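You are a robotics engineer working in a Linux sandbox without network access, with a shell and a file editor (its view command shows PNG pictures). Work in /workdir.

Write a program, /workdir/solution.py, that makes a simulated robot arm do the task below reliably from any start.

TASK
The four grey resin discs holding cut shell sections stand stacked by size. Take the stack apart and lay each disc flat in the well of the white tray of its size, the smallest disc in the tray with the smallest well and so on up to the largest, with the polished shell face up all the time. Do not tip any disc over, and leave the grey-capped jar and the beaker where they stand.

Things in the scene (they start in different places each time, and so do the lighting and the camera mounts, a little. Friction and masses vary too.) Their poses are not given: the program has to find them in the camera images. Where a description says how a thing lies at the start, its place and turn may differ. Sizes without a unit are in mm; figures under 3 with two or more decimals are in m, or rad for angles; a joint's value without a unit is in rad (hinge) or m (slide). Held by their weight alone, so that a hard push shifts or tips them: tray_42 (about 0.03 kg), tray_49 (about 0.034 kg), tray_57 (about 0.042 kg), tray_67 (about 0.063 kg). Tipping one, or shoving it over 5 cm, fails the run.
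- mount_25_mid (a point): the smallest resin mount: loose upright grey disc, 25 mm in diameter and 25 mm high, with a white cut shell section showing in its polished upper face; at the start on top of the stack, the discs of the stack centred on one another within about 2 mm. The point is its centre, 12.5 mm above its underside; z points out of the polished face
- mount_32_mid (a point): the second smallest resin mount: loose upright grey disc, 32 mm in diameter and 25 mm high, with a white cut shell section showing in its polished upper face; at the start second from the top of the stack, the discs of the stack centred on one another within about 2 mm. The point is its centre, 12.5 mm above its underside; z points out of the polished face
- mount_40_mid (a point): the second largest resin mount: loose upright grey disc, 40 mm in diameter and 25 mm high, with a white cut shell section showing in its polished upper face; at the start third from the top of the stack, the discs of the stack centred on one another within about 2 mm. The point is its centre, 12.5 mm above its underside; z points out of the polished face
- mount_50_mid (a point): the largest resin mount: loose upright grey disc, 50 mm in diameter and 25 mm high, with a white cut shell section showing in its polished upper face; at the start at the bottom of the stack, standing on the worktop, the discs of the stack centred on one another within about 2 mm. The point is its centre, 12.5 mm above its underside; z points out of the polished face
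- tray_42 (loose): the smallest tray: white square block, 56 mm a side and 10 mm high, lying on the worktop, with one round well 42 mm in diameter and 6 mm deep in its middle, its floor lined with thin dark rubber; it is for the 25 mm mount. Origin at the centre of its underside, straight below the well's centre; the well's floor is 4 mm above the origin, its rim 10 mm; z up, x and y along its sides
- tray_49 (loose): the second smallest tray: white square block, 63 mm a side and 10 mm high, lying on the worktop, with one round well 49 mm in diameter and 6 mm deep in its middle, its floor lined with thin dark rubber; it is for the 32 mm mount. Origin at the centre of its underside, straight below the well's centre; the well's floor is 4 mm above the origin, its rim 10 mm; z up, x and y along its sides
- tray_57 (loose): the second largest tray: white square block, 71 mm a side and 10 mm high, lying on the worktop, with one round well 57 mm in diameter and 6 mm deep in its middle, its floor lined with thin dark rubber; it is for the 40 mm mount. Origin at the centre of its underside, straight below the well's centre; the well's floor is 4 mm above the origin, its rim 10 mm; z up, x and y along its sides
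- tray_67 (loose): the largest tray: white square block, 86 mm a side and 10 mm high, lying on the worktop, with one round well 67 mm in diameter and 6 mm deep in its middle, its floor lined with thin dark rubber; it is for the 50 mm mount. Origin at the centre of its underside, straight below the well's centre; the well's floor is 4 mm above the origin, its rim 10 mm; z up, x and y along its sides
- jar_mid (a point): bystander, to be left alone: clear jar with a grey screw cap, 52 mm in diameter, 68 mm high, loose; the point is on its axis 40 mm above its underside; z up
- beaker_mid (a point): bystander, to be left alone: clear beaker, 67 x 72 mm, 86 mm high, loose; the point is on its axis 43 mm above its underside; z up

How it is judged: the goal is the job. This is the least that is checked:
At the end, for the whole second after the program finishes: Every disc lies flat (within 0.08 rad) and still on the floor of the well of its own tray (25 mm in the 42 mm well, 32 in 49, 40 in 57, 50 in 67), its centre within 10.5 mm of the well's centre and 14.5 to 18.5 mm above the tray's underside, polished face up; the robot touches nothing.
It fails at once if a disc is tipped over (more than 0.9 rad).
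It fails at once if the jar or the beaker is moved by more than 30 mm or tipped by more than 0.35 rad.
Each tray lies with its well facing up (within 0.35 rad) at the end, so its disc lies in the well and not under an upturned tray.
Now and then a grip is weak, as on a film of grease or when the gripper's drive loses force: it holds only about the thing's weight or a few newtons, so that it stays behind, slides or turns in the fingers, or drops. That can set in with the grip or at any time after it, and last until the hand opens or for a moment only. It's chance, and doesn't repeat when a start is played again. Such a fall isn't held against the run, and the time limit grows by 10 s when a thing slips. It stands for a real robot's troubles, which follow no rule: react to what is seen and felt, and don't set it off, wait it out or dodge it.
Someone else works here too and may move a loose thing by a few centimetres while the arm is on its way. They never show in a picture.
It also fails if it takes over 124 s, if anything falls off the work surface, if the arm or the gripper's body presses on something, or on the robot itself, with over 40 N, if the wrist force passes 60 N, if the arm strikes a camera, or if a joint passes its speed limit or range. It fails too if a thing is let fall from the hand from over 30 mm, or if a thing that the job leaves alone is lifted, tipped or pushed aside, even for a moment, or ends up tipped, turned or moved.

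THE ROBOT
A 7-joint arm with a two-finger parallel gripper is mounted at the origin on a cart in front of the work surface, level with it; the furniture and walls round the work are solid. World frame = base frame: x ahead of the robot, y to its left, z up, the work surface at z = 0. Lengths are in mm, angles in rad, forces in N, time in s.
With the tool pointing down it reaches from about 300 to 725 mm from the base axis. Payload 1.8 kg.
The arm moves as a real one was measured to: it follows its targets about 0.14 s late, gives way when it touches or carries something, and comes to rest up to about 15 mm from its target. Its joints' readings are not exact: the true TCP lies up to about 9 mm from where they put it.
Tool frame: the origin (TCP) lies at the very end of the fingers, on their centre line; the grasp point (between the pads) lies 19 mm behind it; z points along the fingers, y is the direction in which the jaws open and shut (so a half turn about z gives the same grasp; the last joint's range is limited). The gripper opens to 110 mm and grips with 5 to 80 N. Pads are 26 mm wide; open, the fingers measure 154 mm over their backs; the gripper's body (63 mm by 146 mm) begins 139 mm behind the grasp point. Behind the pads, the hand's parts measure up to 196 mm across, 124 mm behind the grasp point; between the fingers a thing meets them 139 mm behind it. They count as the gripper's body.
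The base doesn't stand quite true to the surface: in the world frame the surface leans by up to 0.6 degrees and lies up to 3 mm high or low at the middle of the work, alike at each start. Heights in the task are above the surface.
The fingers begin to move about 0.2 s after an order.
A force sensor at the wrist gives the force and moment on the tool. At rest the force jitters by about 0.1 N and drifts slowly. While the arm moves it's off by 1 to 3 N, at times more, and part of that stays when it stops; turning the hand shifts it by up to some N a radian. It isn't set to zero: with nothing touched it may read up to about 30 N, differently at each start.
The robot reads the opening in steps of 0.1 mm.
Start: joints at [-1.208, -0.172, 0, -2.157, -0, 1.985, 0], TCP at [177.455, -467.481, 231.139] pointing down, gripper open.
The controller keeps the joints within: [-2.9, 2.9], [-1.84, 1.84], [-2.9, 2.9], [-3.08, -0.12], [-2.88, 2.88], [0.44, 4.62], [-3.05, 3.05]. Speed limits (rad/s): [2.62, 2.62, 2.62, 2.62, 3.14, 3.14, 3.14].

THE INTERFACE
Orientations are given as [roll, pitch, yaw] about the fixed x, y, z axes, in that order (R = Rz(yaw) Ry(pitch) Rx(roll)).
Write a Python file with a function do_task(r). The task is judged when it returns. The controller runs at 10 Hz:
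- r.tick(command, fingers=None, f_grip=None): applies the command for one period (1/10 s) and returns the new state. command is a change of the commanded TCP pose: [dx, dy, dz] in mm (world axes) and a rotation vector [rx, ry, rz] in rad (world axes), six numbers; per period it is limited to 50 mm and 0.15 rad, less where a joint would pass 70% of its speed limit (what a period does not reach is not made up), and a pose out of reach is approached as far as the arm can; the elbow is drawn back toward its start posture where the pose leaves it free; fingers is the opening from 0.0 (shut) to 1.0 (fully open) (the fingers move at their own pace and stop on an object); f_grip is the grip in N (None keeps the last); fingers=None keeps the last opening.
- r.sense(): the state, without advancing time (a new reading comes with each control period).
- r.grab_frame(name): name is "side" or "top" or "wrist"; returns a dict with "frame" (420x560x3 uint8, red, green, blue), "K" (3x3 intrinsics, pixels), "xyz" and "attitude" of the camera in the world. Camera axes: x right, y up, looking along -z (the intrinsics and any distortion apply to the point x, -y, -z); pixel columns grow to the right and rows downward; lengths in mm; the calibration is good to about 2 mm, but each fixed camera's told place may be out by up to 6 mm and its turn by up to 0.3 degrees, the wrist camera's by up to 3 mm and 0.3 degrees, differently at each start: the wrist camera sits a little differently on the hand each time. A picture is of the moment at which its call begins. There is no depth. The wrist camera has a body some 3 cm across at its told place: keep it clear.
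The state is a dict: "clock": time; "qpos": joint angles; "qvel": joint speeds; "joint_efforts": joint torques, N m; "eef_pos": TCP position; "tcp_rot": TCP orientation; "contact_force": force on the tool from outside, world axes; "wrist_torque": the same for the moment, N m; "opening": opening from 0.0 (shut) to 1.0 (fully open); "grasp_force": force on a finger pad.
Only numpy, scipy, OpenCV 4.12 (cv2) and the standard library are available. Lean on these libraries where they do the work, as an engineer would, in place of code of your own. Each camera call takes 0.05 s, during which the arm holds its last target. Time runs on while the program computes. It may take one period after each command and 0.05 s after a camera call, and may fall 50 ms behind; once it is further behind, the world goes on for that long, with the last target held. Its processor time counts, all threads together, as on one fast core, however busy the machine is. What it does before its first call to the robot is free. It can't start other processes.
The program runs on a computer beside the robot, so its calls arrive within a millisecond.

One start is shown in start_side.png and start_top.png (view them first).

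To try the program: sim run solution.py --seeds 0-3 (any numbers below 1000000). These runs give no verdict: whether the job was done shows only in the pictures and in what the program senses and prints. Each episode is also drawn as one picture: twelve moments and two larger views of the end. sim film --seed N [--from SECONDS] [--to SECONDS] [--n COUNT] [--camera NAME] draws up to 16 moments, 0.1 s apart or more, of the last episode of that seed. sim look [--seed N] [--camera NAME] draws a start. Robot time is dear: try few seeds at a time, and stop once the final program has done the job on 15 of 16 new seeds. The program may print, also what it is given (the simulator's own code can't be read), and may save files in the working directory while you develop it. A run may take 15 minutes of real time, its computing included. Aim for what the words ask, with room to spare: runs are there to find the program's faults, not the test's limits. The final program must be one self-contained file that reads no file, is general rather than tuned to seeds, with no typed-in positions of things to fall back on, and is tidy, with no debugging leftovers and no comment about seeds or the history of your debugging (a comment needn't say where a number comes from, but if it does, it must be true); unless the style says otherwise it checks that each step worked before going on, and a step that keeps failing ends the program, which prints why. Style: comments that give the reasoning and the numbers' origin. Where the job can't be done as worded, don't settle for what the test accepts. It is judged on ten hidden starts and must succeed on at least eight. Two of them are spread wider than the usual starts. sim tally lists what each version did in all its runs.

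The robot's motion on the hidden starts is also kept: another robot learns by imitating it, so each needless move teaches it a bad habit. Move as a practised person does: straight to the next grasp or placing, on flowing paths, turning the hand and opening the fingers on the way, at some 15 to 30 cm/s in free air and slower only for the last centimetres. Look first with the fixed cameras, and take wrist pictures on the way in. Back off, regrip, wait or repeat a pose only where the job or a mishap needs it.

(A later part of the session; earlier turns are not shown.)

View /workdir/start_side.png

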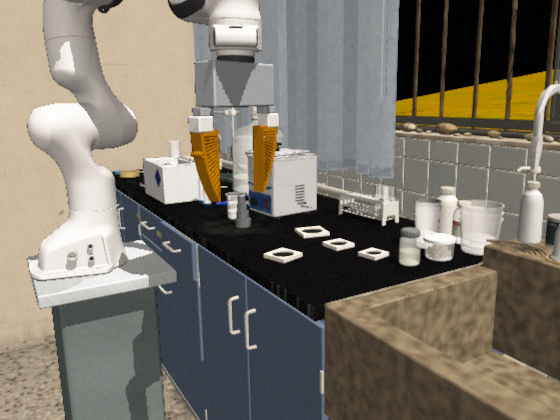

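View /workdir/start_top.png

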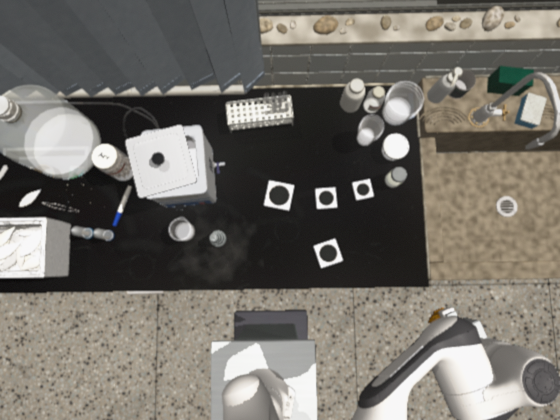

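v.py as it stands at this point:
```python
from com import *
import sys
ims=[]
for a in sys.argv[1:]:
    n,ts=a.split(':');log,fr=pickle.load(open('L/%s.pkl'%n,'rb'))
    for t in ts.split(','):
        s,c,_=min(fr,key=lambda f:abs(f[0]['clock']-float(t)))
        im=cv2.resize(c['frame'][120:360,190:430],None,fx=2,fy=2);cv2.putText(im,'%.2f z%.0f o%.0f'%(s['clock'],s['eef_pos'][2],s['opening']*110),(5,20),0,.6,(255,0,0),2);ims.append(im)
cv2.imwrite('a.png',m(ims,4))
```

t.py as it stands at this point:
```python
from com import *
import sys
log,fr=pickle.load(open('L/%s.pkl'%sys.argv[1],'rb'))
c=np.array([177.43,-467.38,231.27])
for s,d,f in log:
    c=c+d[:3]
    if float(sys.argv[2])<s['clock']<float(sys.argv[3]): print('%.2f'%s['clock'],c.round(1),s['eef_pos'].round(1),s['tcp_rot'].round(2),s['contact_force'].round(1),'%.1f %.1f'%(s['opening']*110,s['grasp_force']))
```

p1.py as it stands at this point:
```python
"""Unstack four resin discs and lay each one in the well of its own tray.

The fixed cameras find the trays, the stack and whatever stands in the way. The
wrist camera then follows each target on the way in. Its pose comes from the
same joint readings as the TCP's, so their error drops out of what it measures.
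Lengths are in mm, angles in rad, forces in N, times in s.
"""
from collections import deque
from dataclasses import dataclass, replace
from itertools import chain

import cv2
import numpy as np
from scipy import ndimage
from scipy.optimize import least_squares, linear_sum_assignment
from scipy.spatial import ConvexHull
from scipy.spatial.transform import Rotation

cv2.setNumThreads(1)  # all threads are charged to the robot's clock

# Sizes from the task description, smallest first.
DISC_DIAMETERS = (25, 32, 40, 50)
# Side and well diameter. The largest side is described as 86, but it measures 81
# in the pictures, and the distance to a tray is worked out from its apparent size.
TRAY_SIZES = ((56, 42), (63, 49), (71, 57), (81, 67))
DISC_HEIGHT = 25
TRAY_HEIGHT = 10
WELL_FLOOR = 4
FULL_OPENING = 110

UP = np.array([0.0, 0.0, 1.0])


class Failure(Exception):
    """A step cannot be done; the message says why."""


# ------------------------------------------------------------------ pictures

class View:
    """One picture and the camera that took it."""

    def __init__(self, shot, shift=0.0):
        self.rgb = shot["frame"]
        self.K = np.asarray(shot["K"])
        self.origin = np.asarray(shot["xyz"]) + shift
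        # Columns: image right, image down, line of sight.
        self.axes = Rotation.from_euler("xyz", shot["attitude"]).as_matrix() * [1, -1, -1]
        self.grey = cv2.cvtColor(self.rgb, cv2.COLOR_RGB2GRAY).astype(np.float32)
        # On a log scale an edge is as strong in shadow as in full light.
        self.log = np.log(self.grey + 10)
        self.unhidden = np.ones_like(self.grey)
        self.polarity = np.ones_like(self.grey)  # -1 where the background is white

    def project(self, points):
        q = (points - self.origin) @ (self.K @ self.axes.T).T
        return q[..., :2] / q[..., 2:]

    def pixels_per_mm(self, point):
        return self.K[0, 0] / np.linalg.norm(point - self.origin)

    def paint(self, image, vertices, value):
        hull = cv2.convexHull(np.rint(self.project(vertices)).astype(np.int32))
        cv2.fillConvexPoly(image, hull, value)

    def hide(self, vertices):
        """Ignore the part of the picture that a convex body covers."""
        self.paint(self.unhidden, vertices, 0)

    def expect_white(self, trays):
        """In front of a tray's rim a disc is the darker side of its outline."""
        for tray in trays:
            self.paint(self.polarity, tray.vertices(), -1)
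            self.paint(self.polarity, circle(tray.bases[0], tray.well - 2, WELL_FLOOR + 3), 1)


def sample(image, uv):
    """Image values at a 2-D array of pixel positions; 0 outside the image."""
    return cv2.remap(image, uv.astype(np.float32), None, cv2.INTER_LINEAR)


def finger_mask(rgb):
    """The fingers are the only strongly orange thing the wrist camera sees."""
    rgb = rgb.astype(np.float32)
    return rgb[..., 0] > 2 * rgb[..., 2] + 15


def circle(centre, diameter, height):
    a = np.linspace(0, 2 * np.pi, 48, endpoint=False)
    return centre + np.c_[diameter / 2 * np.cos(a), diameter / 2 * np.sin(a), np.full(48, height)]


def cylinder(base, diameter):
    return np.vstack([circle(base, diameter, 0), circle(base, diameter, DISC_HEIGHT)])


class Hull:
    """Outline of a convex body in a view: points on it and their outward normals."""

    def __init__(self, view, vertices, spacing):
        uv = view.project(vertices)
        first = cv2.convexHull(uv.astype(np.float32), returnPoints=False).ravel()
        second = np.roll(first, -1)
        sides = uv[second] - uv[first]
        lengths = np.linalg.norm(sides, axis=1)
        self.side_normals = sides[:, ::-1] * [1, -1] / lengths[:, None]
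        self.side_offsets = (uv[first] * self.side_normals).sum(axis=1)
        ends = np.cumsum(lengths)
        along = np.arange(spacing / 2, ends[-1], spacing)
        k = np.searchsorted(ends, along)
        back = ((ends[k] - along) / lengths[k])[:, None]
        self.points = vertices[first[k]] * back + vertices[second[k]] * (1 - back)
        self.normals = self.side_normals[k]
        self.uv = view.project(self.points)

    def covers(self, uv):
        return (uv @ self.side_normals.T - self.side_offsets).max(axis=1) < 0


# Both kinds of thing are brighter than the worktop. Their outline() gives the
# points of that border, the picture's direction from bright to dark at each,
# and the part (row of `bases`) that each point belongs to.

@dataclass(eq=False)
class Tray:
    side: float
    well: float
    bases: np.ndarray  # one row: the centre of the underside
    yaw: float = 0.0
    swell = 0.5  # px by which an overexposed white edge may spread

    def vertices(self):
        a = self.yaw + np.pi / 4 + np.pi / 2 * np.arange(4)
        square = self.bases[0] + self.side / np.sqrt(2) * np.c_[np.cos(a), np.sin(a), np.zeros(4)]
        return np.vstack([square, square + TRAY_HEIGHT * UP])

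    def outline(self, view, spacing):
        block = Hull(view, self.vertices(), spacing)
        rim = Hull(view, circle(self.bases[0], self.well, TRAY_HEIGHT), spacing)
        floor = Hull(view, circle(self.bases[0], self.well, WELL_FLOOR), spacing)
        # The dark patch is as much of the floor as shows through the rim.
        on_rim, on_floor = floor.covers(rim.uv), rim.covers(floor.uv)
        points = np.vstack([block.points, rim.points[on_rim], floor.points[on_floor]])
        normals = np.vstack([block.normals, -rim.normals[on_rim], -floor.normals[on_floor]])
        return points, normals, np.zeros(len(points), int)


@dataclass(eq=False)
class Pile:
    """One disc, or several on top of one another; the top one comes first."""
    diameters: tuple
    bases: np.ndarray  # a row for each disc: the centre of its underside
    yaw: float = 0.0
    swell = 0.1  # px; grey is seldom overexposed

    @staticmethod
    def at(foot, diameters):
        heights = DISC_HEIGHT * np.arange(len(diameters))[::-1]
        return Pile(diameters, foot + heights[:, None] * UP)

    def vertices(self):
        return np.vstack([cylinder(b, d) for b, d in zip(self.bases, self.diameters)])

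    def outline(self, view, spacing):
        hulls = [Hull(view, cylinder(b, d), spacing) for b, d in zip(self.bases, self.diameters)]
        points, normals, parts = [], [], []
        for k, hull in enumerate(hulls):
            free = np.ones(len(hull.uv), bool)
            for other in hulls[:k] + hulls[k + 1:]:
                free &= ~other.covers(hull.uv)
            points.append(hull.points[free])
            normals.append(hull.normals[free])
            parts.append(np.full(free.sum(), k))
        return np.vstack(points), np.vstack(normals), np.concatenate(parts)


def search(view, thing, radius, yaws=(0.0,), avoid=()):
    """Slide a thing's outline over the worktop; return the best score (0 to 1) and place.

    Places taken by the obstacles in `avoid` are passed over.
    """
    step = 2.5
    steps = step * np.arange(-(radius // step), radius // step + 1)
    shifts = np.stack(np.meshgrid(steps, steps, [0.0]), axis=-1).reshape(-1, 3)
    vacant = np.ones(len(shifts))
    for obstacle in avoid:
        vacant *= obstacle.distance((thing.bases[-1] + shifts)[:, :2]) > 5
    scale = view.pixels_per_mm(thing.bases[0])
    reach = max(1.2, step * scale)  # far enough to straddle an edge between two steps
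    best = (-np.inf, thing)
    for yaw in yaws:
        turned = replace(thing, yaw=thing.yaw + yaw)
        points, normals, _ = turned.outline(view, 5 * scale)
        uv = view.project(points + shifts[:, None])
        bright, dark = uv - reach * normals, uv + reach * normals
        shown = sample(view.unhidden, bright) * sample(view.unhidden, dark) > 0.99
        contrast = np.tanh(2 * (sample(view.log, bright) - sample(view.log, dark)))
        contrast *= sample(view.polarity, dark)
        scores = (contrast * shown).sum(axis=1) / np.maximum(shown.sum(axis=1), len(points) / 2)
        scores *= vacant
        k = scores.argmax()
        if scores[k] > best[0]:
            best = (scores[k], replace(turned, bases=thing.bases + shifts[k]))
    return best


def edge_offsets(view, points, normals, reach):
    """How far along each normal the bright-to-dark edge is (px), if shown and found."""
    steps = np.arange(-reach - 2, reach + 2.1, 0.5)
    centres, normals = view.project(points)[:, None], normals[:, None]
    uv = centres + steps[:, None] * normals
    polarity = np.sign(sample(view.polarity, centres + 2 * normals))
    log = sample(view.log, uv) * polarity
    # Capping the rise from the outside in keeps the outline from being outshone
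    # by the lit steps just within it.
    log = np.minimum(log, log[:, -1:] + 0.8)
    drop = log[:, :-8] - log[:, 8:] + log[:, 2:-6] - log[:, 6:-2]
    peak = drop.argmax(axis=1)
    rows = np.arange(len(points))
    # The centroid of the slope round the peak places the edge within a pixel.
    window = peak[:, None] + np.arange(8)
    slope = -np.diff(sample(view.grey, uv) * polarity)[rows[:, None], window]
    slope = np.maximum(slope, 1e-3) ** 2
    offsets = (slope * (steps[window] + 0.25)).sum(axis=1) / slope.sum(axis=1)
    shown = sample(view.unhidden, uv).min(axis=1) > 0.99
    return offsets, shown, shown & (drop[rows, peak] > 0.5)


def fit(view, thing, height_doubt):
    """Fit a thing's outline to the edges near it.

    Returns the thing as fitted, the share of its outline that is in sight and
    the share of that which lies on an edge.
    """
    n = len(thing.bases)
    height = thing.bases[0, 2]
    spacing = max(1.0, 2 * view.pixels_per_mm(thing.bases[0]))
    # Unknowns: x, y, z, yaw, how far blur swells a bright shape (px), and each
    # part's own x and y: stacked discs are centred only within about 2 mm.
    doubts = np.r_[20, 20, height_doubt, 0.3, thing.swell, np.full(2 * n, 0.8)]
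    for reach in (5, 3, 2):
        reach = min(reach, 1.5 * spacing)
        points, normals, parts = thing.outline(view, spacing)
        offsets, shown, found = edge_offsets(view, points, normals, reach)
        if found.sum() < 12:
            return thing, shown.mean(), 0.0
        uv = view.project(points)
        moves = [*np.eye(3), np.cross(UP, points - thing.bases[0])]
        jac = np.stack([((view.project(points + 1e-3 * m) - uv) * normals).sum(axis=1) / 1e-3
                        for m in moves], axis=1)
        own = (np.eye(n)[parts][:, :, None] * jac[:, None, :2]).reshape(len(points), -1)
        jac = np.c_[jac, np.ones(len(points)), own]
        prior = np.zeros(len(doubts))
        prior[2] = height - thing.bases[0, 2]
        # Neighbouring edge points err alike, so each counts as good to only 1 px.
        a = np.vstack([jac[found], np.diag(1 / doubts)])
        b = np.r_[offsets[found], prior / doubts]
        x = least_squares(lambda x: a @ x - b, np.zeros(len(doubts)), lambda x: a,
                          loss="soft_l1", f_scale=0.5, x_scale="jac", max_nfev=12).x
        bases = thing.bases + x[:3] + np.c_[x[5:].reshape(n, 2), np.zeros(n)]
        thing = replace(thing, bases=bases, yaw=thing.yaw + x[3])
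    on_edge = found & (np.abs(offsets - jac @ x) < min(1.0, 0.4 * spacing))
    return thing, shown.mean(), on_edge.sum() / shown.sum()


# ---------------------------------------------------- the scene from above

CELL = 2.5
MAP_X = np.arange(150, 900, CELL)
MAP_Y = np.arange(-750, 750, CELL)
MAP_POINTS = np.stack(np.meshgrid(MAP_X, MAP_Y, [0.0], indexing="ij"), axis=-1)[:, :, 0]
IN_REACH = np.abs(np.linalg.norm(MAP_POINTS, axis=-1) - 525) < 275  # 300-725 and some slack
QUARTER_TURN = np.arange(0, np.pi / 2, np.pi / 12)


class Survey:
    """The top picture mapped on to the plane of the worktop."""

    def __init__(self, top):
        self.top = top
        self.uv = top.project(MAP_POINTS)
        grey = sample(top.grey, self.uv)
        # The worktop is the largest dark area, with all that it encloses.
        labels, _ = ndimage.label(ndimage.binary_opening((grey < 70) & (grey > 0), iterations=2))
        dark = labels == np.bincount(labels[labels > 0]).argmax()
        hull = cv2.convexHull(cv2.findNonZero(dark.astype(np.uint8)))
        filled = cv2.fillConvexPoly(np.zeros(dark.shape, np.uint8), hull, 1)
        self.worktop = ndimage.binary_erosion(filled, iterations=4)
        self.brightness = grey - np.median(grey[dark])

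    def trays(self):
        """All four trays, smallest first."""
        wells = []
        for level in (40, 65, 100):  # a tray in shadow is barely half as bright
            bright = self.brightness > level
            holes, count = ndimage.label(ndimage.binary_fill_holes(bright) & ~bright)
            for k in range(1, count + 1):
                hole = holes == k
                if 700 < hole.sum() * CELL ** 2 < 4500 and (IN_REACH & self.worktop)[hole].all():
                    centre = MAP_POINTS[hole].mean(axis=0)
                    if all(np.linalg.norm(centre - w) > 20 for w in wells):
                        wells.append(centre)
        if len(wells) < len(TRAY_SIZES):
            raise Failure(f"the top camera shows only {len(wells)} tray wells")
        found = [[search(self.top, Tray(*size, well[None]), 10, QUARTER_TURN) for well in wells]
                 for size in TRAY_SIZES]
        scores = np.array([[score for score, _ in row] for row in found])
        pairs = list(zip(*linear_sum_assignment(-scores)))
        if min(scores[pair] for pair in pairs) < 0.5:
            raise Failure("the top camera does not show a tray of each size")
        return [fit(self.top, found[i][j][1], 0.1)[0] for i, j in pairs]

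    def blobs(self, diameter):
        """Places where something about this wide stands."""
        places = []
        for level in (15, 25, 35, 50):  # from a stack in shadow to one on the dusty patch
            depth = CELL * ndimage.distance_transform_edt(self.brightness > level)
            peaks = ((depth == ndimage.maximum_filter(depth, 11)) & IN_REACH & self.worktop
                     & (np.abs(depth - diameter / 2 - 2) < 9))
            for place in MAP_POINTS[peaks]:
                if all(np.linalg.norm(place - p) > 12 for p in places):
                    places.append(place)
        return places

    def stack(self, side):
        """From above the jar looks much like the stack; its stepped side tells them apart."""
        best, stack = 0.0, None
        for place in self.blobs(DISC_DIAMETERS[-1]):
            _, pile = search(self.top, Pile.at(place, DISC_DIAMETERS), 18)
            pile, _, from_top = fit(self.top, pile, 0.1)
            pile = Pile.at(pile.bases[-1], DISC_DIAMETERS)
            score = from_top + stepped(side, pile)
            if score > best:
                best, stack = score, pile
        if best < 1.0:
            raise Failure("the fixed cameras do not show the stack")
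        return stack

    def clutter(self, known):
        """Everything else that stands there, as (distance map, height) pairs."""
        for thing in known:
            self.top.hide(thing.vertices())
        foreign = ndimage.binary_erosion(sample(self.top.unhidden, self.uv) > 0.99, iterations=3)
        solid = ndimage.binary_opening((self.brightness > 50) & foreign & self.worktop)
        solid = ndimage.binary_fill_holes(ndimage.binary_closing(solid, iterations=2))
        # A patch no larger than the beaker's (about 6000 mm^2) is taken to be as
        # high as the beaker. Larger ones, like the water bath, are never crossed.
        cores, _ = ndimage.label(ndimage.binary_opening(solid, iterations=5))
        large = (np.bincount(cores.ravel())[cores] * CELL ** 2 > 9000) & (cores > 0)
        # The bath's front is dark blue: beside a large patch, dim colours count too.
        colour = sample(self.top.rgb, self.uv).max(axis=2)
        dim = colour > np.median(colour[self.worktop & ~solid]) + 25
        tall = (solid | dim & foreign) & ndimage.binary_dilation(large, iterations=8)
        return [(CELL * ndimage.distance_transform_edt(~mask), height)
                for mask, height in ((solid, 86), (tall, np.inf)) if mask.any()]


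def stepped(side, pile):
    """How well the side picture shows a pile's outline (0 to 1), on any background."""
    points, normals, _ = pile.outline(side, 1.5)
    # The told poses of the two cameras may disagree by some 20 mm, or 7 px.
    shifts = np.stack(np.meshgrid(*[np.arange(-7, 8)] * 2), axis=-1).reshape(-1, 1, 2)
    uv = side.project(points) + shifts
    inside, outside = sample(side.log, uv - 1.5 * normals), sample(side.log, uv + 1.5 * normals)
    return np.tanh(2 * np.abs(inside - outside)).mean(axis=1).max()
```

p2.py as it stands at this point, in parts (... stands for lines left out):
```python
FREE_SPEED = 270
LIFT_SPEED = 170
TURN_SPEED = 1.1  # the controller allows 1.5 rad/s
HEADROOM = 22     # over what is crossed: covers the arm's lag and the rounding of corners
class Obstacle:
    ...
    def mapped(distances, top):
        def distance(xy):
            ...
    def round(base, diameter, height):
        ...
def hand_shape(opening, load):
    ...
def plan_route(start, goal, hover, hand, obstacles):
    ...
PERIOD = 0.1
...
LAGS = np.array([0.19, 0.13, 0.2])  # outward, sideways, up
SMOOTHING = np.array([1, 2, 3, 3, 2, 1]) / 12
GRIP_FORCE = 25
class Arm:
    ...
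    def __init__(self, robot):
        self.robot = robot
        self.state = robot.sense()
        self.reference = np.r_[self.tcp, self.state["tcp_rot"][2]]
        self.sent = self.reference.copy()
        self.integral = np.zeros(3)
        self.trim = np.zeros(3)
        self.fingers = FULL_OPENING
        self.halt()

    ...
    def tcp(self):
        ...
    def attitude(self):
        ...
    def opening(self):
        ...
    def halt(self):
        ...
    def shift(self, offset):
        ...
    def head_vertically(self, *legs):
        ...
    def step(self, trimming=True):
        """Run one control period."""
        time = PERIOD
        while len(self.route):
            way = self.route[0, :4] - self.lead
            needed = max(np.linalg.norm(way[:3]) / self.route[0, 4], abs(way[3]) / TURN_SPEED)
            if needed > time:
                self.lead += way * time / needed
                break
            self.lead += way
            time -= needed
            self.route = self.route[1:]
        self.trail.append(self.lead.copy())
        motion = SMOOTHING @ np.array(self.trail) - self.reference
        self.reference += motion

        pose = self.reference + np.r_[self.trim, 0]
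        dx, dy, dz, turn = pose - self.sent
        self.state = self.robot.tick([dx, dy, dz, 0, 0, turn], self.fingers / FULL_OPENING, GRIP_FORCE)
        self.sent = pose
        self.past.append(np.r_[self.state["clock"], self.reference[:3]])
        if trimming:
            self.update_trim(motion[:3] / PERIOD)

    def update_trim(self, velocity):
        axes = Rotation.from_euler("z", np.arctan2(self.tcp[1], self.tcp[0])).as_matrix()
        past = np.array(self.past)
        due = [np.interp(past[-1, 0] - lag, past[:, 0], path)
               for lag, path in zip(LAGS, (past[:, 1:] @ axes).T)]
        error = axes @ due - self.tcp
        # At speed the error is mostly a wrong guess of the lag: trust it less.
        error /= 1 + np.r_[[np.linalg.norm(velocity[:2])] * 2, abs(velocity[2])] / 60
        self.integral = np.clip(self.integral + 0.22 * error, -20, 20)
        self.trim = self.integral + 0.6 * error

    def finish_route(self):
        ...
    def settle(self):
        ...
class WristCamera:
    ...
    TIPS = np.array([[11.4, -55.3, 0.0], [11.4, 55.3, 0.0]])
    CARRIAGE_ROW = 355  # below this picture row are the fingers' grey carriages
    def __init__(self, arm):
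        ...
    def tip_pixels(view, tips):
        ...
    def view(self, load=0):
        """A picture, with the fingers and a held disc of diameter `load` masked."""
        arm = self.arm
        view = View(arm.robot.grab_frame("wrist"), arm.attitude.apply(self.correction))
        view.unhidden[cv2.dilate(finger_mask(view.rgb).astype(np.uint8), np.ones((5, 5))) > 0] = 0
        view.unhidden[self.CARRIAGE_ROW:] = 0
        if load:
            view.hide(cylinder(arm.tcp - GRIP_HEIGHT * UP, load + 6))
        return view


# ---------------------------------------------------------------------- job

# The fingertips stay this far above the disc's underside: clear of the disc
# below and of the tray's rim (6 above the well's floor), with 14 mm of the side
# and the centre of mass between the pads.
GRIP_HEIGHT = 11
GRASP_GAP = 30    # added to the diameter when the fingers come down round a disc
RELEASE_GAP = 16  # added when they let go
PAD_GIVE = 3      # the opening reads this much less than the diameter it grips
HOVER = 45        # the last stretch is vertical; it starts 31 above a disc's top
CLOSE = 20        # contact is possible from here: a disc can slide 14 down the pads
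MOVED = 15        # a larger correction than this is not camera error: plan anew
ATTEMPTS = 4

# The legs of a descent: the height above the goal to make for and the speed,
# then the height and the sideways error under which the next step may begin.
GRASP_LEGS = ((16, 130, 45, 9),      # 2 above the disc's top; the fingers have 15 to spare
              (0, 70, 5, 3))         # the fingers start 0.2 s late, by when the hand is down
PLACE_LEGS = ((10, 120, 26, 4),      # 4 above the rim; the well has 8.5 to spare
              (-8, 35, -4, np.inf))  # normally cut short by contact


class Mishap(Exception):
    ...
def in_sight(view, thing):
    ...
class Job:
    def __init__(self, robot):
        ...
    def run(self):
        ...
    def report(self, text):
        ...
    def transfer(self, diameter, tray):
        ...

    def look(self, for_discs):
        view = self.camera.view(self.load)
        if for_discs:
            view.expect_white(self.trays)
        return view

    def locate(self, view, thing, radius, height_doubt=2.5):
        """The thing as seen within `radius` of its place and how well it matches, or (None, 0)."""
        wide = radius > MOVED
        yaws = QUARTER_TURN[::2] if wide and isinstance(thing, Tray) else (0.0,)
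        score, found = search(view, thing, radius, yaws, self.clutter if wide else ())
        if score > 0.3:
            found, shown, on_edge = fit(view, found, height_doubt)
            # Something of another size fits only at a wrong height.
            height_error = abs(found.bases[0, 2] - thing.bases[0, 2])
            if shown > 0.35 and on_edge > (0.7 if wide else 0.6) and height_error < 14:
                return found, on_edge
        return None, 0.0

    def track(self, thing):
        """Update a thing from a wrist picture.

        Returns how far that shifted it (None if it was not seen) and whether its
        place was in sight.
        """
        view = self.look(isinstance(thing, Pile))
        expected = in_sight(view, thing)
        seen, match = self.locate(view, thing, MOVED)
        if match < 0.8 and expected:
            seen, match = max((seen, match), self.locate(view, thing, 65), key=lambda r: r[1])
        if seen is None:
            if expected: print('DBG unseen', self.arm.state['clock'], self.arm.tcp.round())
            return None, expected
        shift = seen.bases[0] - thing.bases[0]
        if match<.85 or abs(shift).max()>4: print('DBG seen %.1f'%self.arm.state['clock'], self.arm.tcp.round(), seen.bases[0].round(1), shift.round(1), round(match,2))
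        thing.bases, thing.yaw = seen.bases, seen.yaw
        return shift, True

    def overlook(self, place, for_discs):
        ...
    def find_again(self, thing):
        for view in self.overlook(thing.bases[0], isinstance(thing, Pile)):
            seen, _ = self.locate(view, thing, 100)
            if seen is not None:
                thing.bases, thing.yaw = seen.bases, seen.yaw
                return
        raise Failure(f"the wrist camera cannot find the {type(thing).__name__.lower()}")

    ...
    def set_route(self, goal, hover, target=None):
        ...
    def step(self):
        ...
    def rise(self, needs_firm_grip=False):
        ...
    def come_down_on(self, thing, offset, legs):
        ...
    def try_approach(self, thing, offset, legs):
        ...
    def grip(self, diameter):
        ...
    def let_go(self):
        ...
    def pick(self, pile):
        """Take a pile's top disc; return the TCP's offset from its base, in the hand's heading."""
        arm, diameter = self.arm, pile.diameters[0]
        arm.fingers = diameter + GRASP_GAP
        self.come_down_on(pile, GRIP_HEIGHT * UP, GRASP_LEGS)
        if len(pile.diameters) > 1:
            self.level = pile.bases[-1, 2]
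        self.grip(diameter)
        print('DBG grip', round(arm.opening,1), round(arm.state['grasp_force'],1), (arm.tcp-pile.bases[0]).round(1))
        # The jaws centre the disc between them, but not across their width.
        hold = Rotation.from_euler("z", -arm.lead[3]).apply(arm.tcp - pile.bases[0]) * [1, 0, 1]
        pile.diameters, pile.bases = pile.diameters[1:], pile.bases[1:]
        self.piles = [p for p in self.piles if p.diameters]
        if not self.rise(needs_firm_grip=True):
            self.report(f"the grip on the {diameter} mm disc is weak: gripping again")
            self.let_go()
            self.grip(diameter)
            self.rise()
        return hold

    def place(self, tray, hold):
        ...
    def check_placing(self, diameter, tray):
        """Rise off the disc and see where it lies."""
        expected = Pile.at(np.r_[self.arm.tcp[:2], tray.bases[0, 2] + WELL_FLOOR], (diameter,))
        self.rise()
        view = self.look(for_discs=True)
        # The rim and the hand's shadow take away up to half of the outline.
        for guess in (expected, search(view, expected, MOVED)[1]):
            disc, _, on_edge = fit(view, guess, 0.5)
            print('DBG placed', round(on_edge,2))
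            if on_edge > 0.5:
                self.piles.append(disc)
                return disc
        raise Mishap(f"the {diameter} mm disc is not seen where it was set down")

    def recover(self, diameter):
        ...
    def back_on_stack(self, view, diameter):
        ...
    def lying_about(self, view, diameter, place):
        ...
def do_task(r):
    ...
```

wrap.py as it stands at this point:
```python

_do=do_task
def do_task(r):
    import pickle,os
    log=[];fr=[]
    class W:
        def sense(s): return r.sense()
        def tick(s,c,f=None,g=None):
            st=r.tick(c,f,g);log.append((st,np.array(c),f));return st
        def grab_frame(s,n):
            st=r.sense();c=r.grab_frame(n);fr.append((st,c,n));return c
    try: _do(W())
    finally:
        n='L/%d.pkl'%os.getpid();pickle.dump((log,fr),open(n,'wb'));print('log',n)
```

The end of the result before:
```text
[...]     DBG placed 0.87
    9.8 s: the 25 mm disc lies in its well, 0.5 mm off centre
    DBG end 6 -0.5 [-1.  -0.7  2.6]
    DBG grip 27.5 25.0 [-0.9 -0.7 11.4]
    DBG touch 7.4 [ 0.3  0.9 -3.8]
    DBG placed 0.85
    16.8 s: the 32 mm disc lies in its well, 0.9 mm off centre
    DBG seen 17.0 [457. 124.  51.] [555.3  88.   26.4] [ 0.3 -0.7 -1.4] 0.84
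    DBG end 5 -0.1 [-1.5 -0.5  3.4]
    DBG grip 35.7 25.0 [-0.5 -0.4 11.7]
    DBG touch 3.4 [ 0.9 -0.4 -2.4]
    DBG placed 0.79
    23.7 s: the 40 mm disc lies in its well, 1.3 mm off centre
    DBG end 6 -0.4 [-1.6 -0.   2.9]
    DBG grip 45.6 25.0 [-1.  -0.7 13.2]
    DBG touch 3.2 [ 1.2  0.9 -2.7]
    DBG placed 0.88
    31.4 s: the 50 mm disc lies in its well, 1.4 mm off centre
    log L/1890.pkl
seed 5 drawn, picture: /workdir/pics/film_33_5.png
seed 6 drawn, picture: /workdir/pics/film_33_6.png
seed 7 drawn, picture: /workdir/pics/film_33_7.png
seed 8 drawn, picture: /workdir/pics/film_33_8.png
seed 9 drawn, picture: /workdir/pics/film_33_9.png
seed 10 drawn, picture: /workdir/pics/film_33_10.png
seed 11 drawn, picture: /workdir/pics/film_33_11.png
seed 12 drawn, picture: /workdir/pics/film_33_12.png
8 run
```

```bash
cd /workdir; python3 v.py 1853:9,9.7,18.6,27.9,28.6,29.2,30.5,22.5 1869:6.4,11.5,20.7,26.9,19.9,23.7,21,3; python3 t.py 1869 2.5 5
```

View /workdir/a.png

```text
2.51 [ 588.8 -244.1  152.5] [ 555.9 -249.6  156.4] [-3.13 -0.   -0.94] [-4.   2.2 -2. ] 55.0 0.0
2.61 [ 614.5 -230.6  149.5] [ 575.  -240.4  152.6] [-3.13 -0.   -0.93] [-4.9  2.  -2.5] 55.0 0.0
2.76 [ 640.2 -217.6  147.4] [ 604.6 -224.4  149.1] [-3.13 -0.   -0.91] [-3.  2. -3.] 55.0 0.0
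2.86 [ 663.5 -205.6  145.5] [ 623.8 -213.6  147.9] [-3.13  0.   -0.9 ] [-3.6  1.  -2.7] 55.0 0.0
3.01 [ 681.  -197.4  143.2] [ 652.7 -197.5  146.1] [-3.13  0.   -0.88] [-3.   3.3 -2.2] 55.0 0.0
3.11 [ 691.6 -192.8  140.2] [ 667.8 -190.1  143.7] [-3.12  0.   -0.87] [-3.1  2.3 -1.5] 55.0 0.0
3.21 [ 696.2 -192.3  136.6] [ 680.3 -185.3  140.3] [-3.12  0.01 -0.86] [-2.9  2.4 -2.8] 55.0 0.0
3.36 [ 697.3 -193.7  132.3] [ 691.6 -184.   133.8] [-3.12  0.01 -0.86] [-3.1  3.4 -3.1] 55.0 0.0
3.46 [ 697.3 -195.3  127. ] [ 694.  -186.6  129.4] [-3.13  0.01 -0.86] [-2.5  2.1 -1.7] 55.0 0.0
3.56 [ 696.8 -194.8  121.2] [ 693.1 -190.1  124.9] [-3.13  0.01 -0.87] [-3.8  1.9 -2. ] 55.0 0.0
3.71 [ 697.6 -192.5  115.6] [ 691.1 -193.   119.1] [ 3.14  0.01 -0.87] [-4.1  2.5 -2.4] 55.0 0.0
3.81 [ 698.7 -189.8  108.9] [ 692.  -192.9  115.8] [ 3.14  0.01 -0.87] [-3.5  2.1 -2.9] 55.0 0.0
3.91 [ 698.  -188.8  103.2] [ 693.8 -191.5  111.3] [ 3.14  0.   -0.87] [-2.9  2.8 -3.1] 55.0 0.0
4.01 [ 696.3 -188.7   99.7] [ 695.5 -190.2  105.9] [ 3.13  0.   -0.86] [-2.5  2.7 -3. ] 55.0 0.0
4.11 [ 694.3 -188.9   97.6] [ 696.1 -189.7  100.6] [ 3.13  0.   -0.86] [-3.5  1.8 -3.1] 55.0 0.0
4.21 [ 692.8 -188.7   97. ] [ 695.3 -189.9   96.7] [ 3.13  0.   -0.86] [-4.   2.1 -3.4] 55.0 0.0
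4.31 [ 692.3 -188.1   97.2] [ 694.5 -190.5   94.3] [ 3.13  0.   -0.87] [-3.5  2.3 -3.5] 55.0 0.0
4.41 [ 692.  -187.2   97.7] [ 694.2 -190.8   93.2] [ 3.13  0.   -0.87] [-3.3  1.8 -2.6] 55.0 0.0
4.51 [ 691.5 -186.4   98.2] [ 694.4 -190.5   92.9] [ 3.13  0.   -0.87] [-3.8  2.3 -2.5] 55.0 0.0
4.61 [ 690.8 -186.2   98.7] [ 694.8 -189.6   92.7] [ 3.13  0.   -0.87] [-3.7  2.4 -2.7] 55.0 0.0
4.71 [ 689.9 -186.4   99.2] [ 695.1 -188.8   92.4] [ 3.13  0.   -0.87] [-3.5  2.1 -2.6] 55.0 0.0
4.81 [ 689.1 -186.8   99.8] [ 695.1 -188.6   92.4] [ 3.13  0.   -0.88] [-3.3  2.4 -2.6] 55.0 0.0
4.91 [ 688.3 -186.8  100.2] [ 694.9 -189.    92.6] [ 3.13  0.   -0.88] [-3.4  2.4 -3. ] 55.0 0.0
```

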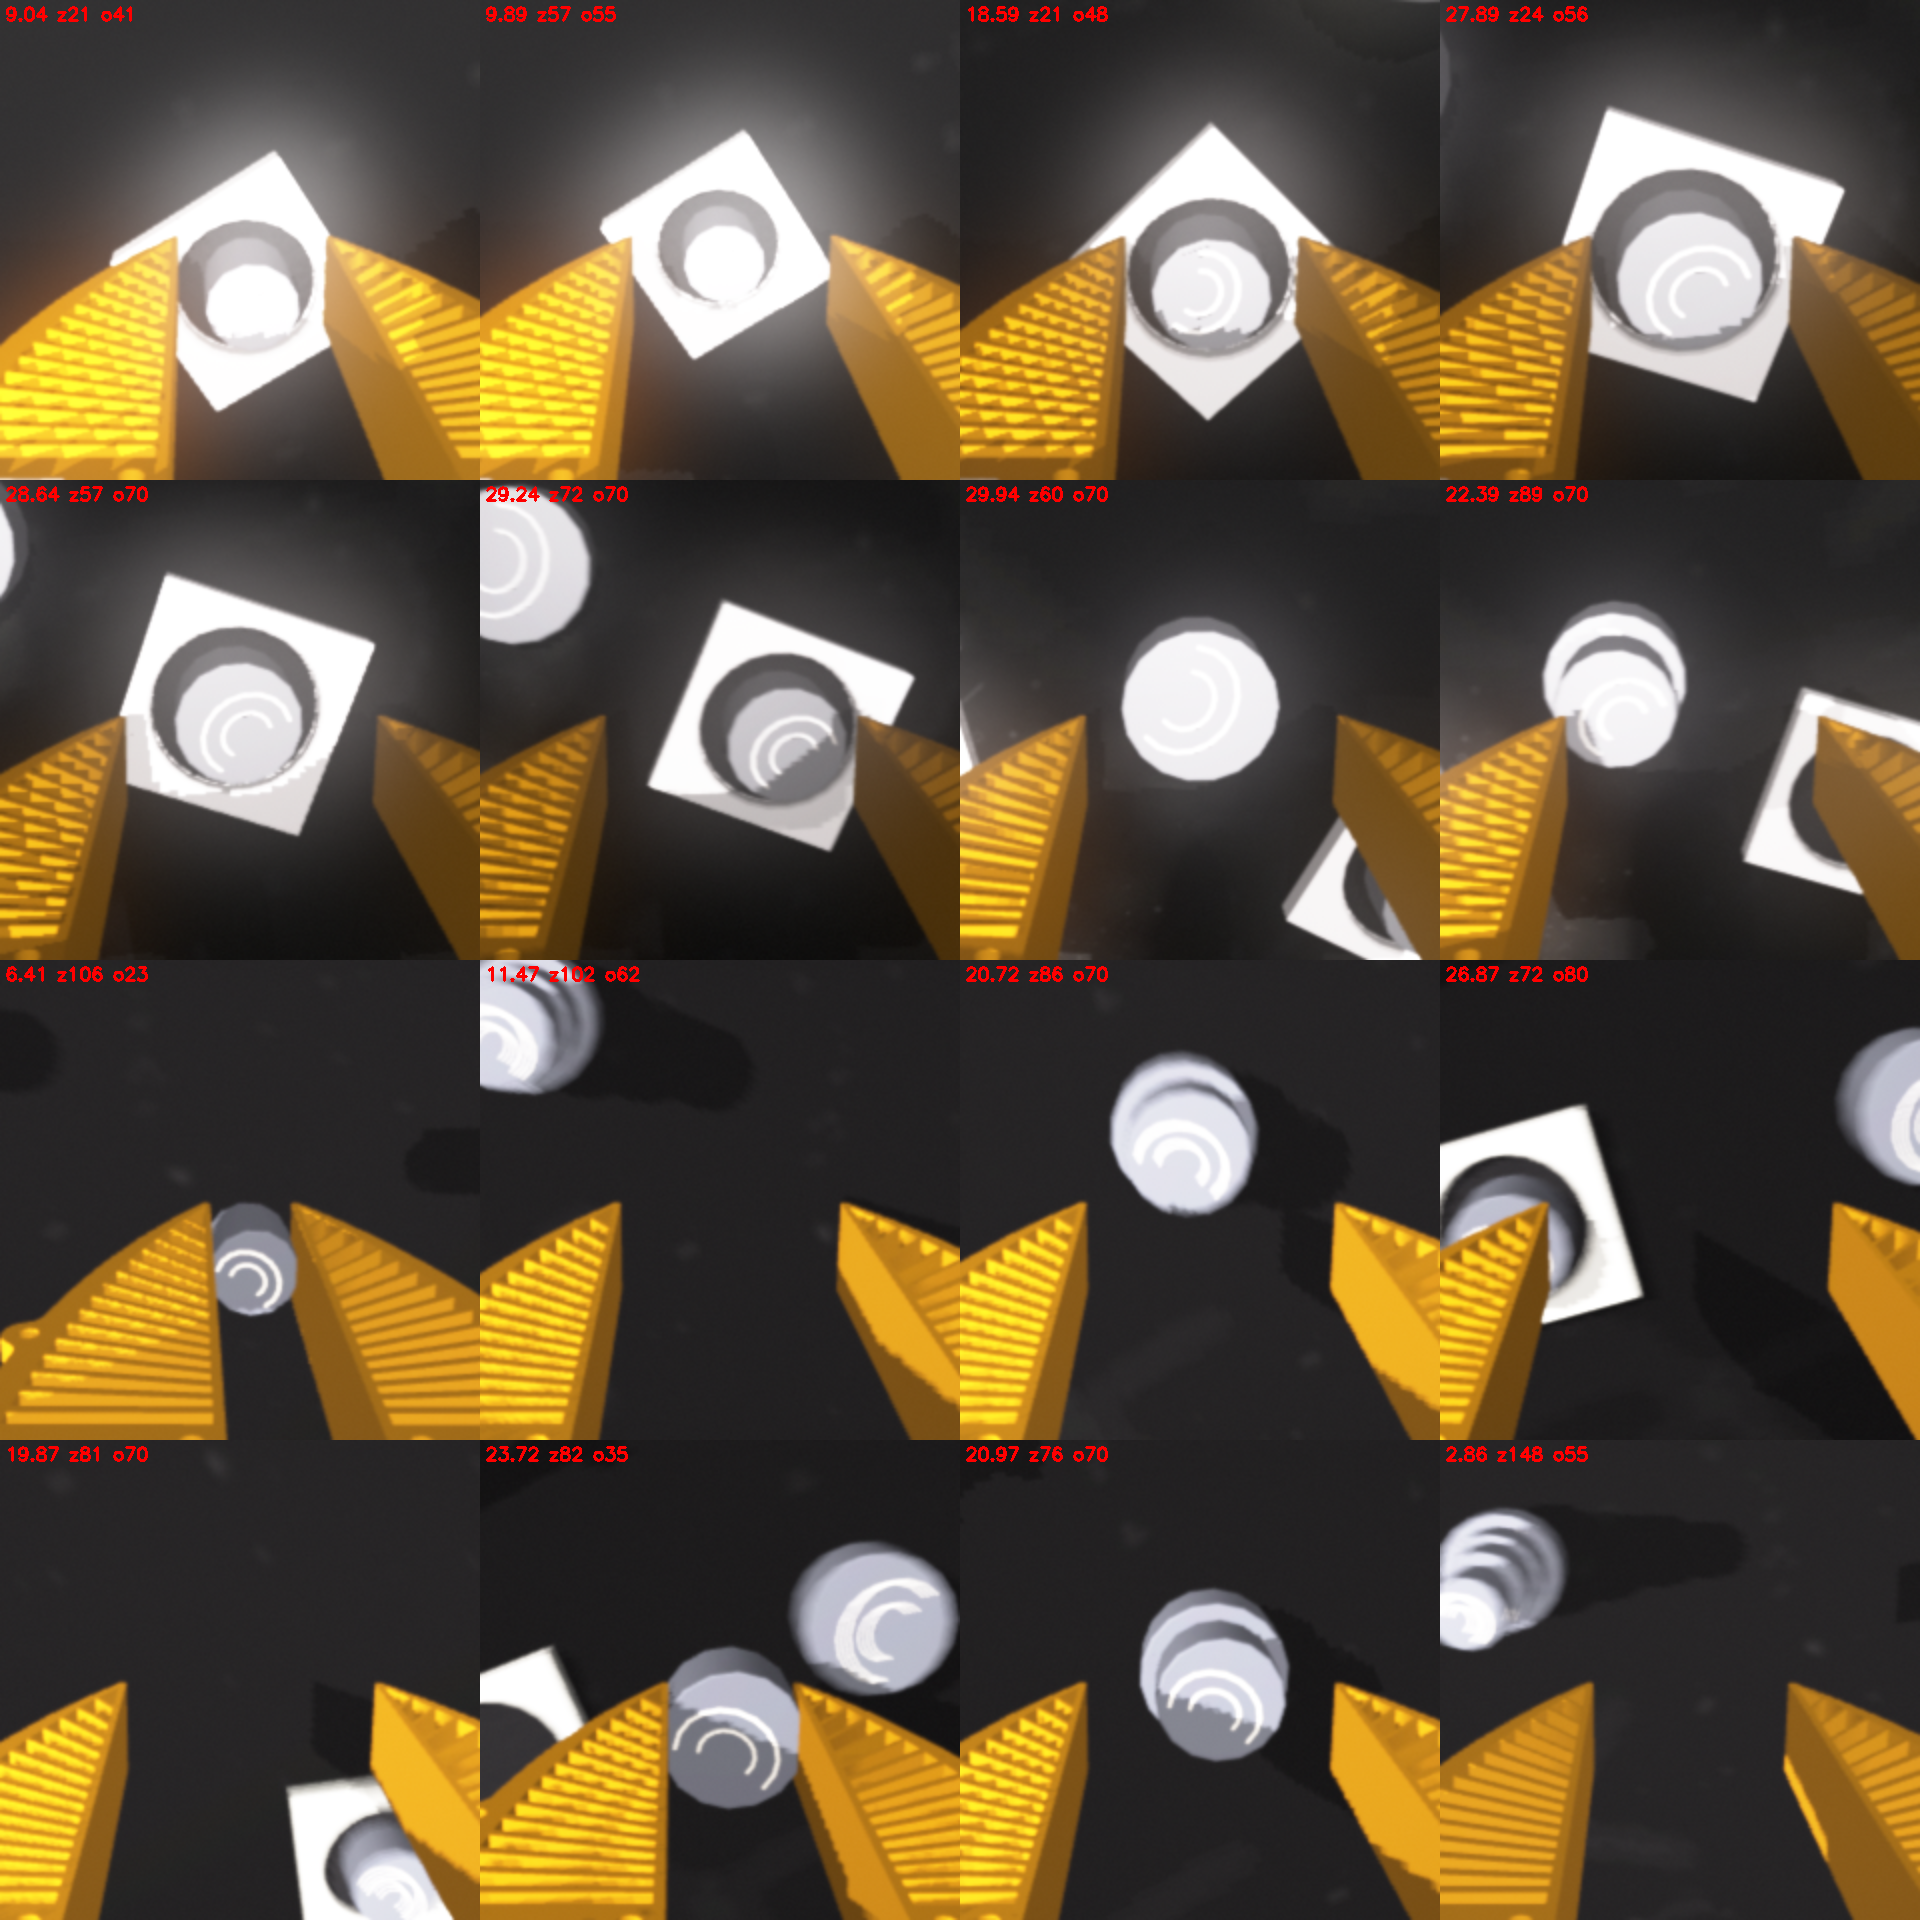

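```bash
cd /workdir; python3 - <<'E'
s=open('p1.py').read()
def rep(a,b):
    global s
    assert s.count(a)==1,(s.count(a),a);s=s.replace(a,b)
rep("""    yaw: float = 0.0
    swell = 0.1""","""    yaw: float = 0.0
    face_only: bool = False  # in glare a disc's side fades, but its lit face stands out
    swell = 0.1""")
rep("""        hulls = [Hull(view, cylinder(b, d), spacing) for b, d in zip(self.bases, self.diameters)]
""","""        hulls = [Hull(view, circle(b, d, DISC_HEIGHT) if self.face_only else cylinder(b, d), spacing)
                 for b, d in zip(self.bases, self.diameters)]
""")
open('p1.py','w').write(s)
s=open('p2.py').read()
rep("(0, 70, 5, 3))","(0, 70, 5, 4))")
rep("""        seen, match = self.locate(view, thing, MOVED)
        if match < 0.8 and expected:
            seen, match = max((seen, match), self.locate(view, thing, 65), key=lambda r: r[1])
""","""        # Height comes from apparent size, which sideways motion blurs.
        doubt = 4 / (1 + np.linalg.norm(self.arm.velocity[:2]) / 60)
        seen, match = self.locate(view, thing, MOVED, doubt)
        if match < 0.8 and expected:
            further, better = self.locate(view, thing, 65, doubt)
            if better > match:
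                seen = further
""")
rep("def locate(self, view, thing, radius, height_doubt=2.5):","def locate(self, view, thing, radius, height_doubt):")
rep("self.locate(view, thing, 100)","self.locate(view, thing, 100, 4)")
rep("        self.trim = np.zeros(3)\n","        self.trim = np.zeros(3)\n        self.velocity = np.zeros(3)\n")
rep("""        motion = SMOOTHING @ np.array(self.trail) - self.reference
        self.reference += motion
""","""        self.reference = SMOOTHING @ np.array(self.trail)
""")
rep("""        self.state = self.robot.tick([dx, dy, dz, 0, 0, turn], self.fingers / FULL_OPENING, GRIP_FORCE)
""","""        before, then = self.tcp, self.state["clock"]
        self.state = self.robot.tick([dx, dy, dz, 0, 0, turn],
                                     self.fingers / FULL_OPENING, GRIP_FORCE)
        self.velocity = (self.tcp - before) / (self.state["clock"] - then)
""")
rep("self.update_trim(motion[:3] / PERIOD)","self.update_trim()")
rep("def update_trim(self, velocity):","def update_trim(self):")
rep("""        error /= 1 + np.r_[[np.linalg.norm(velocity[:2])] * 2, abs(velocity[2])] / 60
""","""        pace = (past[-1, 1:] - past[-2, 1:]) / PERIOD
        error /= 1 + np.r_[[np.linalg.norm(pace[:2])] * 2, abs(pace[2])] / 60
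""")
a=s.index("        self.grip(diameter)\n        print");b=s.index("        if not self.rise(needs")
s=s[:a]+'''        base = pile.bases[0]
        pile.diameters, pile.bases = pile.diameters[1:], pile.bases[1:]
        self.piles = [p for p in self.piles if p.diameters]
        self.grip(diameter)
        print('DBG grip', round(arm.opening,1), round(arm.state['grasp_force'],1), (arm.tcp-base).round(1))
        # The jaws centre the disc between them, but not across their width.
        hold = Rotation.from_euler("z", -arm.lead[3]).apply(arm.tcp - base) * [1, 0, 1]
'''+s[b:]
a=s.index("        # The rim and the hand's shadow");b=s.index("def do_task")
s=s[:a]+'''        # The rim and the hand's shadow take away up to half of an outline.
        for guess in (expected, replace(expected, face_only=True)):
            for start in (guess, search(view, guess, MOVED)[1]):
                disc, _, on_edge = fit(view, start, 0.5)
                print('DBG placed', round(on_edge,2))
                if on_edge > 0.5:
                    return self.add_disc(disc)
        raise Mishap(f"the {diameter} mm disc is not seen where it was set down")

    def add_disc(self, disc):
        self.piles.append(replace(disc, face_only=False))
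        return self.piles[-1]

    def recover(self, diameter):
        """Get the hand clear after a mishap and find the disc; return the pile it tops."""
        arm = self.arm
        arm.halt()
        place = np.r_[arm.tcp[:2], self.level]
        below = next((p for p in self.piles if p.diameters[0] > diameter
                      and np.linalg.norm((p.bases[0] - place)[:2]) < 50), None)
        self.load = 0
        arm.fingers = diameter + GRASP_GAP
        support = self.level if below is None else below.bases[0, 2] + DISC_HEIGHT
        arm.head_vertically((max(arm.lead[2], support + GRIP_HEIGHT + HOVER), LIFT_SPEED))
        arm.finish_route()
        arm.settle()  # time for the disc to come to rest, too
        view = self.look(for_discs=True)
        if below is not None and self.back_on(below, view, diameter):
            return below
        for view in chain([view], self.overlook(place, for_discs=True)):
            for pile in self.piles:
                view.hide(pile.vertices())
            guess = Pile.at(place + WELL_FLOOR * UP, (diameter,))
            disc = (self.locate(view, guess, 130, 3)[0]
                    or self.locate(view, replace(guess, face_only=True), 130, 3)[0])
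            if disc is not None:
                return self.add_disc(disc)
        raise Failure(f"the {diameter} mm disc is not seen upright near where it was lost")

    def back_on(self, pile, view, diameter):
        """Put a disc back on the pile's record if the pile's outline fits better with it."""
        bases = np.vstack([pile.bases[0] + DISC_HEIGHT * UP, pile.bases])
        whole, match = self.locate(view, Pile((diameter, *pile.diameters), bases), 10, 0.5)
        if match <= self.locate(view, pile, 10, 0.5)[1]:
            return False
        pile.diameters, pile.bases = whole.diameters, whole.bases
        return True


'''+s[b:]
open('p2.py','w').write(s)
E
cat > wrapdrop.py <<'E'

_J=Job
class Job(_J):
    n={}
    def step(self):
        a=self.arm
        if self.load:
            k=self.load;self.n[k]=self.n.get(k,0)+1
            if self.n[k]=={25:12,32:5,40:17,50:11}[k]:
                print('DBG forced drop',a.tcp.round(),a.velocity.round());a.fingers=k+6;a.step();a.step();a.fingers=0
        _J.step(self)
E
cat p1.py p2.py wrap.py > dev.py; sim run dev.py --seeds 9 | grep -v "DBG \(end\|touch\|grip\)"; cat p1.py p2.py wrapdrop.py wrap.py > dev2.py;  sim run dev2.py --seeds 13-15 | grep -v "DBG \(end\|touch\)"
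```

```text
seed 9: ran (33.95 s, 0.15 s of it while the program computed)
  peaks (forces smoothed over 0.04 s; joint_speed as a share of its limit): {'wrist_N': 5.93, 'joint_speed': 0.22}; upsets: ['tray_42 was moved 22 mm at 5.8 s']
  printed:
    DBG seen 2.3 [ 422. -119.  167.] [537.5  37.5  74.9] [-4.9  0.5 -0.1] 0.99
    DBG seen 6.0 [592. -78.  99.] [ 644.3 -197.1    3.3] [-19.3 -10.    3. ] 0.92
    DBG placed 0.24
    DBG placed 0.27
    DBG placed 0.4
    DBG placed 0.4
    8.7 s: the 25 mm disc is not seen where it was set down
    10.5 s: the 25 mm disc lies in its well, 1.7 mm off centre
    DBG seen 15.0 [ 535. -154.   91.] [ 5.559e+02 -3.537e+02  5.000e-01] [-1.8 -4.4  0.2] 1.0
    DBG placed 0.46
    DBG placed 0.34
    DBG placed 0.64
    18.1 s: the 32 mm disc lies in its well, 1.9 mm off centre
    DBG placed 0.42
    DBG placed 0.26
    DBG placed 0.76
    25.6 s: the 40 mm disc lies in its well, 0.9 mm off centre
    DBG seen 26.2 [486. -33.  67.] [538.2  38.   -1.2] [-0.2  1.1 -2.1] 0.79
    DBG seen 28.7 [543.  36.  30.] [478.2 145.8   1.1] [-4.8 -0.1  0.4] 0.81
    DBG placed 0.44
    DBG placed 0.41
    DBG placed 0.79
    32.0 s: the 50 mm disc lies in its well, 2.2 mm off centre
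    log L/2018.pkl
seed 9 drawn, picture: /workdir/pics/film_34_9.png
1 run
seed 13: ran (11.01 s, 0.21 s of it while the program computed)
  peaks (forces smoothed over 0.04 s; joint_speed as a share of its limit): {'wrist_N': 4.78, 'joint_speed': 0.24}; upsets: ['tray_42 was moved 32 mm at 2.8 s']
  printed:
    DBG grip 21.8 25.0 [ 1.6 -3.  12.1]
    DBG seen 5.2 [ 604. -139.  129.] [688.   -1.3   7.5] [-17.2 -27.4   3.8] 0.0
    DBG forced drop [ 604. -139.  129.] [ 65. 211. -46.]
    5.8 s: the 25 mm disc slipped out of the fingers
    Stopped: the 25 mm disc is not seen upright near where it was lost
    log L/2040.pkl
seed 14: ran (35.31 s, 0.31 s of it while the program computed)
  peaks (forces smoothed over 0.04 s; joint_speed as a share of its limit): {'wrist_N': 5.93, 'joint_speed': 0.29}
  printed:
    DBG seen 1.2 [ 277. -439.  195.] [ 462.6 -408.    75.1] [ 3.8 -4.7  0.1] 1.0
    DBG grip 21.8 25.0 [ 0.3 -2.5 12.2]
    DBG forced drop [ 448. -365.  116.] [-51. 160. -89.]
    5.1 s: the 25 mm disc slipped out of the fingers
    DBG seen 6.1 [ 388. -227.   74.] [ 332.4 -303.1   -4.5] [-0.3 -0.1 -0.6] 0.82
    DBG seen 6.4 [ 379. -239.   72.] [ 332.9 -302.6   -4.4] [0.4 0.4 0.1] 0.85
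    DBG grip 21.9 25.0 [ 0.1  0.3 12. ]
    DBG seen 9.9 [ 383. -231.   58.] [ 390.7 -225.2    4.4] [ 6.8 -6.7  2.7] 1.0
    DBG placed 0.66
    12.7 s: the 25 mm disc lies in its well, 1.6 mm off centre
    DBG grip 29.0 25.0 [-0.4  0.4 11.2]
    DBG forced drop [ 465. -409.   68.] [ 21. -18.  33.]
    16.3 s: the 32 mm disc slipped out of the fingers
    DBG grip 29.0 25.0 [ 0.8 -0.9 11.8]
    DBG seen 21.2 [ 495. -143.   83.] [512.5  35.2   4.1] [ 7.4 -5.4  2.8] 1.0
    DBG placed 0.85
    24.2 s: the 32 mm disc lies in its well, 1.4 mm off centre
    DBG grip 37.0 25.0 [ 1.   1.8 11.3]
    DBG seen 29.1 [ 517. -274.   74.] [ 570.2 -108.2    5.5] [ 6.7 -6.4  3.4] 1.0
    DBG forced drop [ 541. -191.   72.] [ 60. 186.  -2.]
    30.1 s: the 40 mm disc slipped out of the fingers
    Stopped: the 40 mm disc is not seen upright near where it was lost
    log L/2042.pkl
seed 15: ran (25.66 s, 0.21 s of it while the program computed)
  peaks (forces smoothed over 0.04 s; joint_speed as a share of its limit): {'wrist_N': 2.46, 'joint_speed': 0.37}
  printed:
    DBG seen 1.4 [ 323. -406.  183.] [ 499.8 -350.1   74.8] [10.5  1.7 -0.2] 0.7
    DBG seen 1.6 [ 373. -385.  168.] [ 499.2 -351.1   75.2] [-0.6 -1.   0.4] 0.69
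    DBG seen 1.9 [ 424. -366.  155.] [ 498.3 -352.2   75.7] [-0.9 -1.   0.5] 0.81
    DBG seen 2.2 [ 484. -346.  133.] [ 494.5 -353.8   79.7] [-3.8 -1.6  4. ] 0.86
    DBG grip 21.8 25.0 [ 1.1 -0.9 11.1]
    DBG seen 4.5 [ 494. -355.  121.] [ 575.5 -225.5    8.3] [ 5.9 -2.8  5.8] 0.94
    DBG forced drop [ 521. -309.  121.] [ 96. 154. -61.]
    5.6 s: the 25 mm disc slipped out of the fingers
    DBG seen 6.5 [ 579. -223.   73.] [ 627.4 -119.5   -1.1] [ 0.   3.2 -6.2] 0.69
    DBG unseen 6.7583 [ 583. -211.   72.]
    DBG seen 7.3 [ 613. -127.   58.] [ 627.3 -119.9   -1. ] [-0.1 -0.4  0.1] 0.67
    DBG seen 7.6 [ 623. -120.   53.] [ 626.  -120.9   -3.3] [-1.3 -1.  -2.3] 0.77
    DBG seen 8.0 [ 626. -122.   35.] [ 625.8 -120.3   -3.6] [-0.2  0.6 -0.2] 0.8
    DBG grip 22.1 25.0 [ 2.  -0.1 13.1]
    DBG unseen 10.1083 [ 597. -196.   58.]
    DBG seen 10.4 [ 581. -226.   61.] [ 574.9 -225.2    8. ] [1.3 1.4 4.5] 0.98
    DBG placed 0.8
    12.9 s: the 25 mm disc lies in its well, 1.4 mm off centre
    DBG seen 13.7 [ 552. -276.   87.] [ 490.4 -356.4   54.4] [-2.6 -3.3 -0.1] 0.72
    DBG seen 14.0 [ 512. -338.  102.] [ 496.7 -354.7   62.9] [6.3 1.7 8.5] 0.79
    DBG grip 27.9 25.0 [-2.   2.1 11.2]
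    DBG forced drop [ 499. -356.   80.] [ 22. -16.  36.]
    16.2 s: the 32 mm disc slipped out of the fingers
    DBG unseen 18.0583 [ 483. -308.  160.]
    DBG unseen 18.3083 [ 486. -306.  160.]
    DBG unseen 18.5583 [ 499. -295.  152.]
    DBG unseen 18.8083 [ 514. -279.  131.]
    DBG seen 19.1 [ 527. -264.  114.] [ 578.4 -229.8   16. ] [ 7.   5.5 -1.2] 0.63
    DBG unseen 19.4083 [ 550. -244.   93.]
    DBG unseen 19.6583 [ 566. -234.   85.]
    DBG unseen 19.9083 [ 574. -239.   98.]
    DBG unseen 20.1583 [ 573. -235.   89.]
    DBG unseen 20.4083 [ 577. -226.   78.]
    DBG unseen 20.6583 [ 577. -227.   74.]
    DBG unseen 20.9083 [ 576. -229.   74.]
    DBG unseen 21.1583 [ 577. -228.   73.]
    21.2 s: the target is not where it was
    Stopped: the wrist camera cannot find the pile
    log L/2044.pkl
seed 13 drawn, picture: /workdir/pics/film_37_13.png
seed 14 drawn, picture: /workdir/pics/film_37_14.png
seed 15 drawn, picture: /workdir/pics/film_37_15.png
3 run
```

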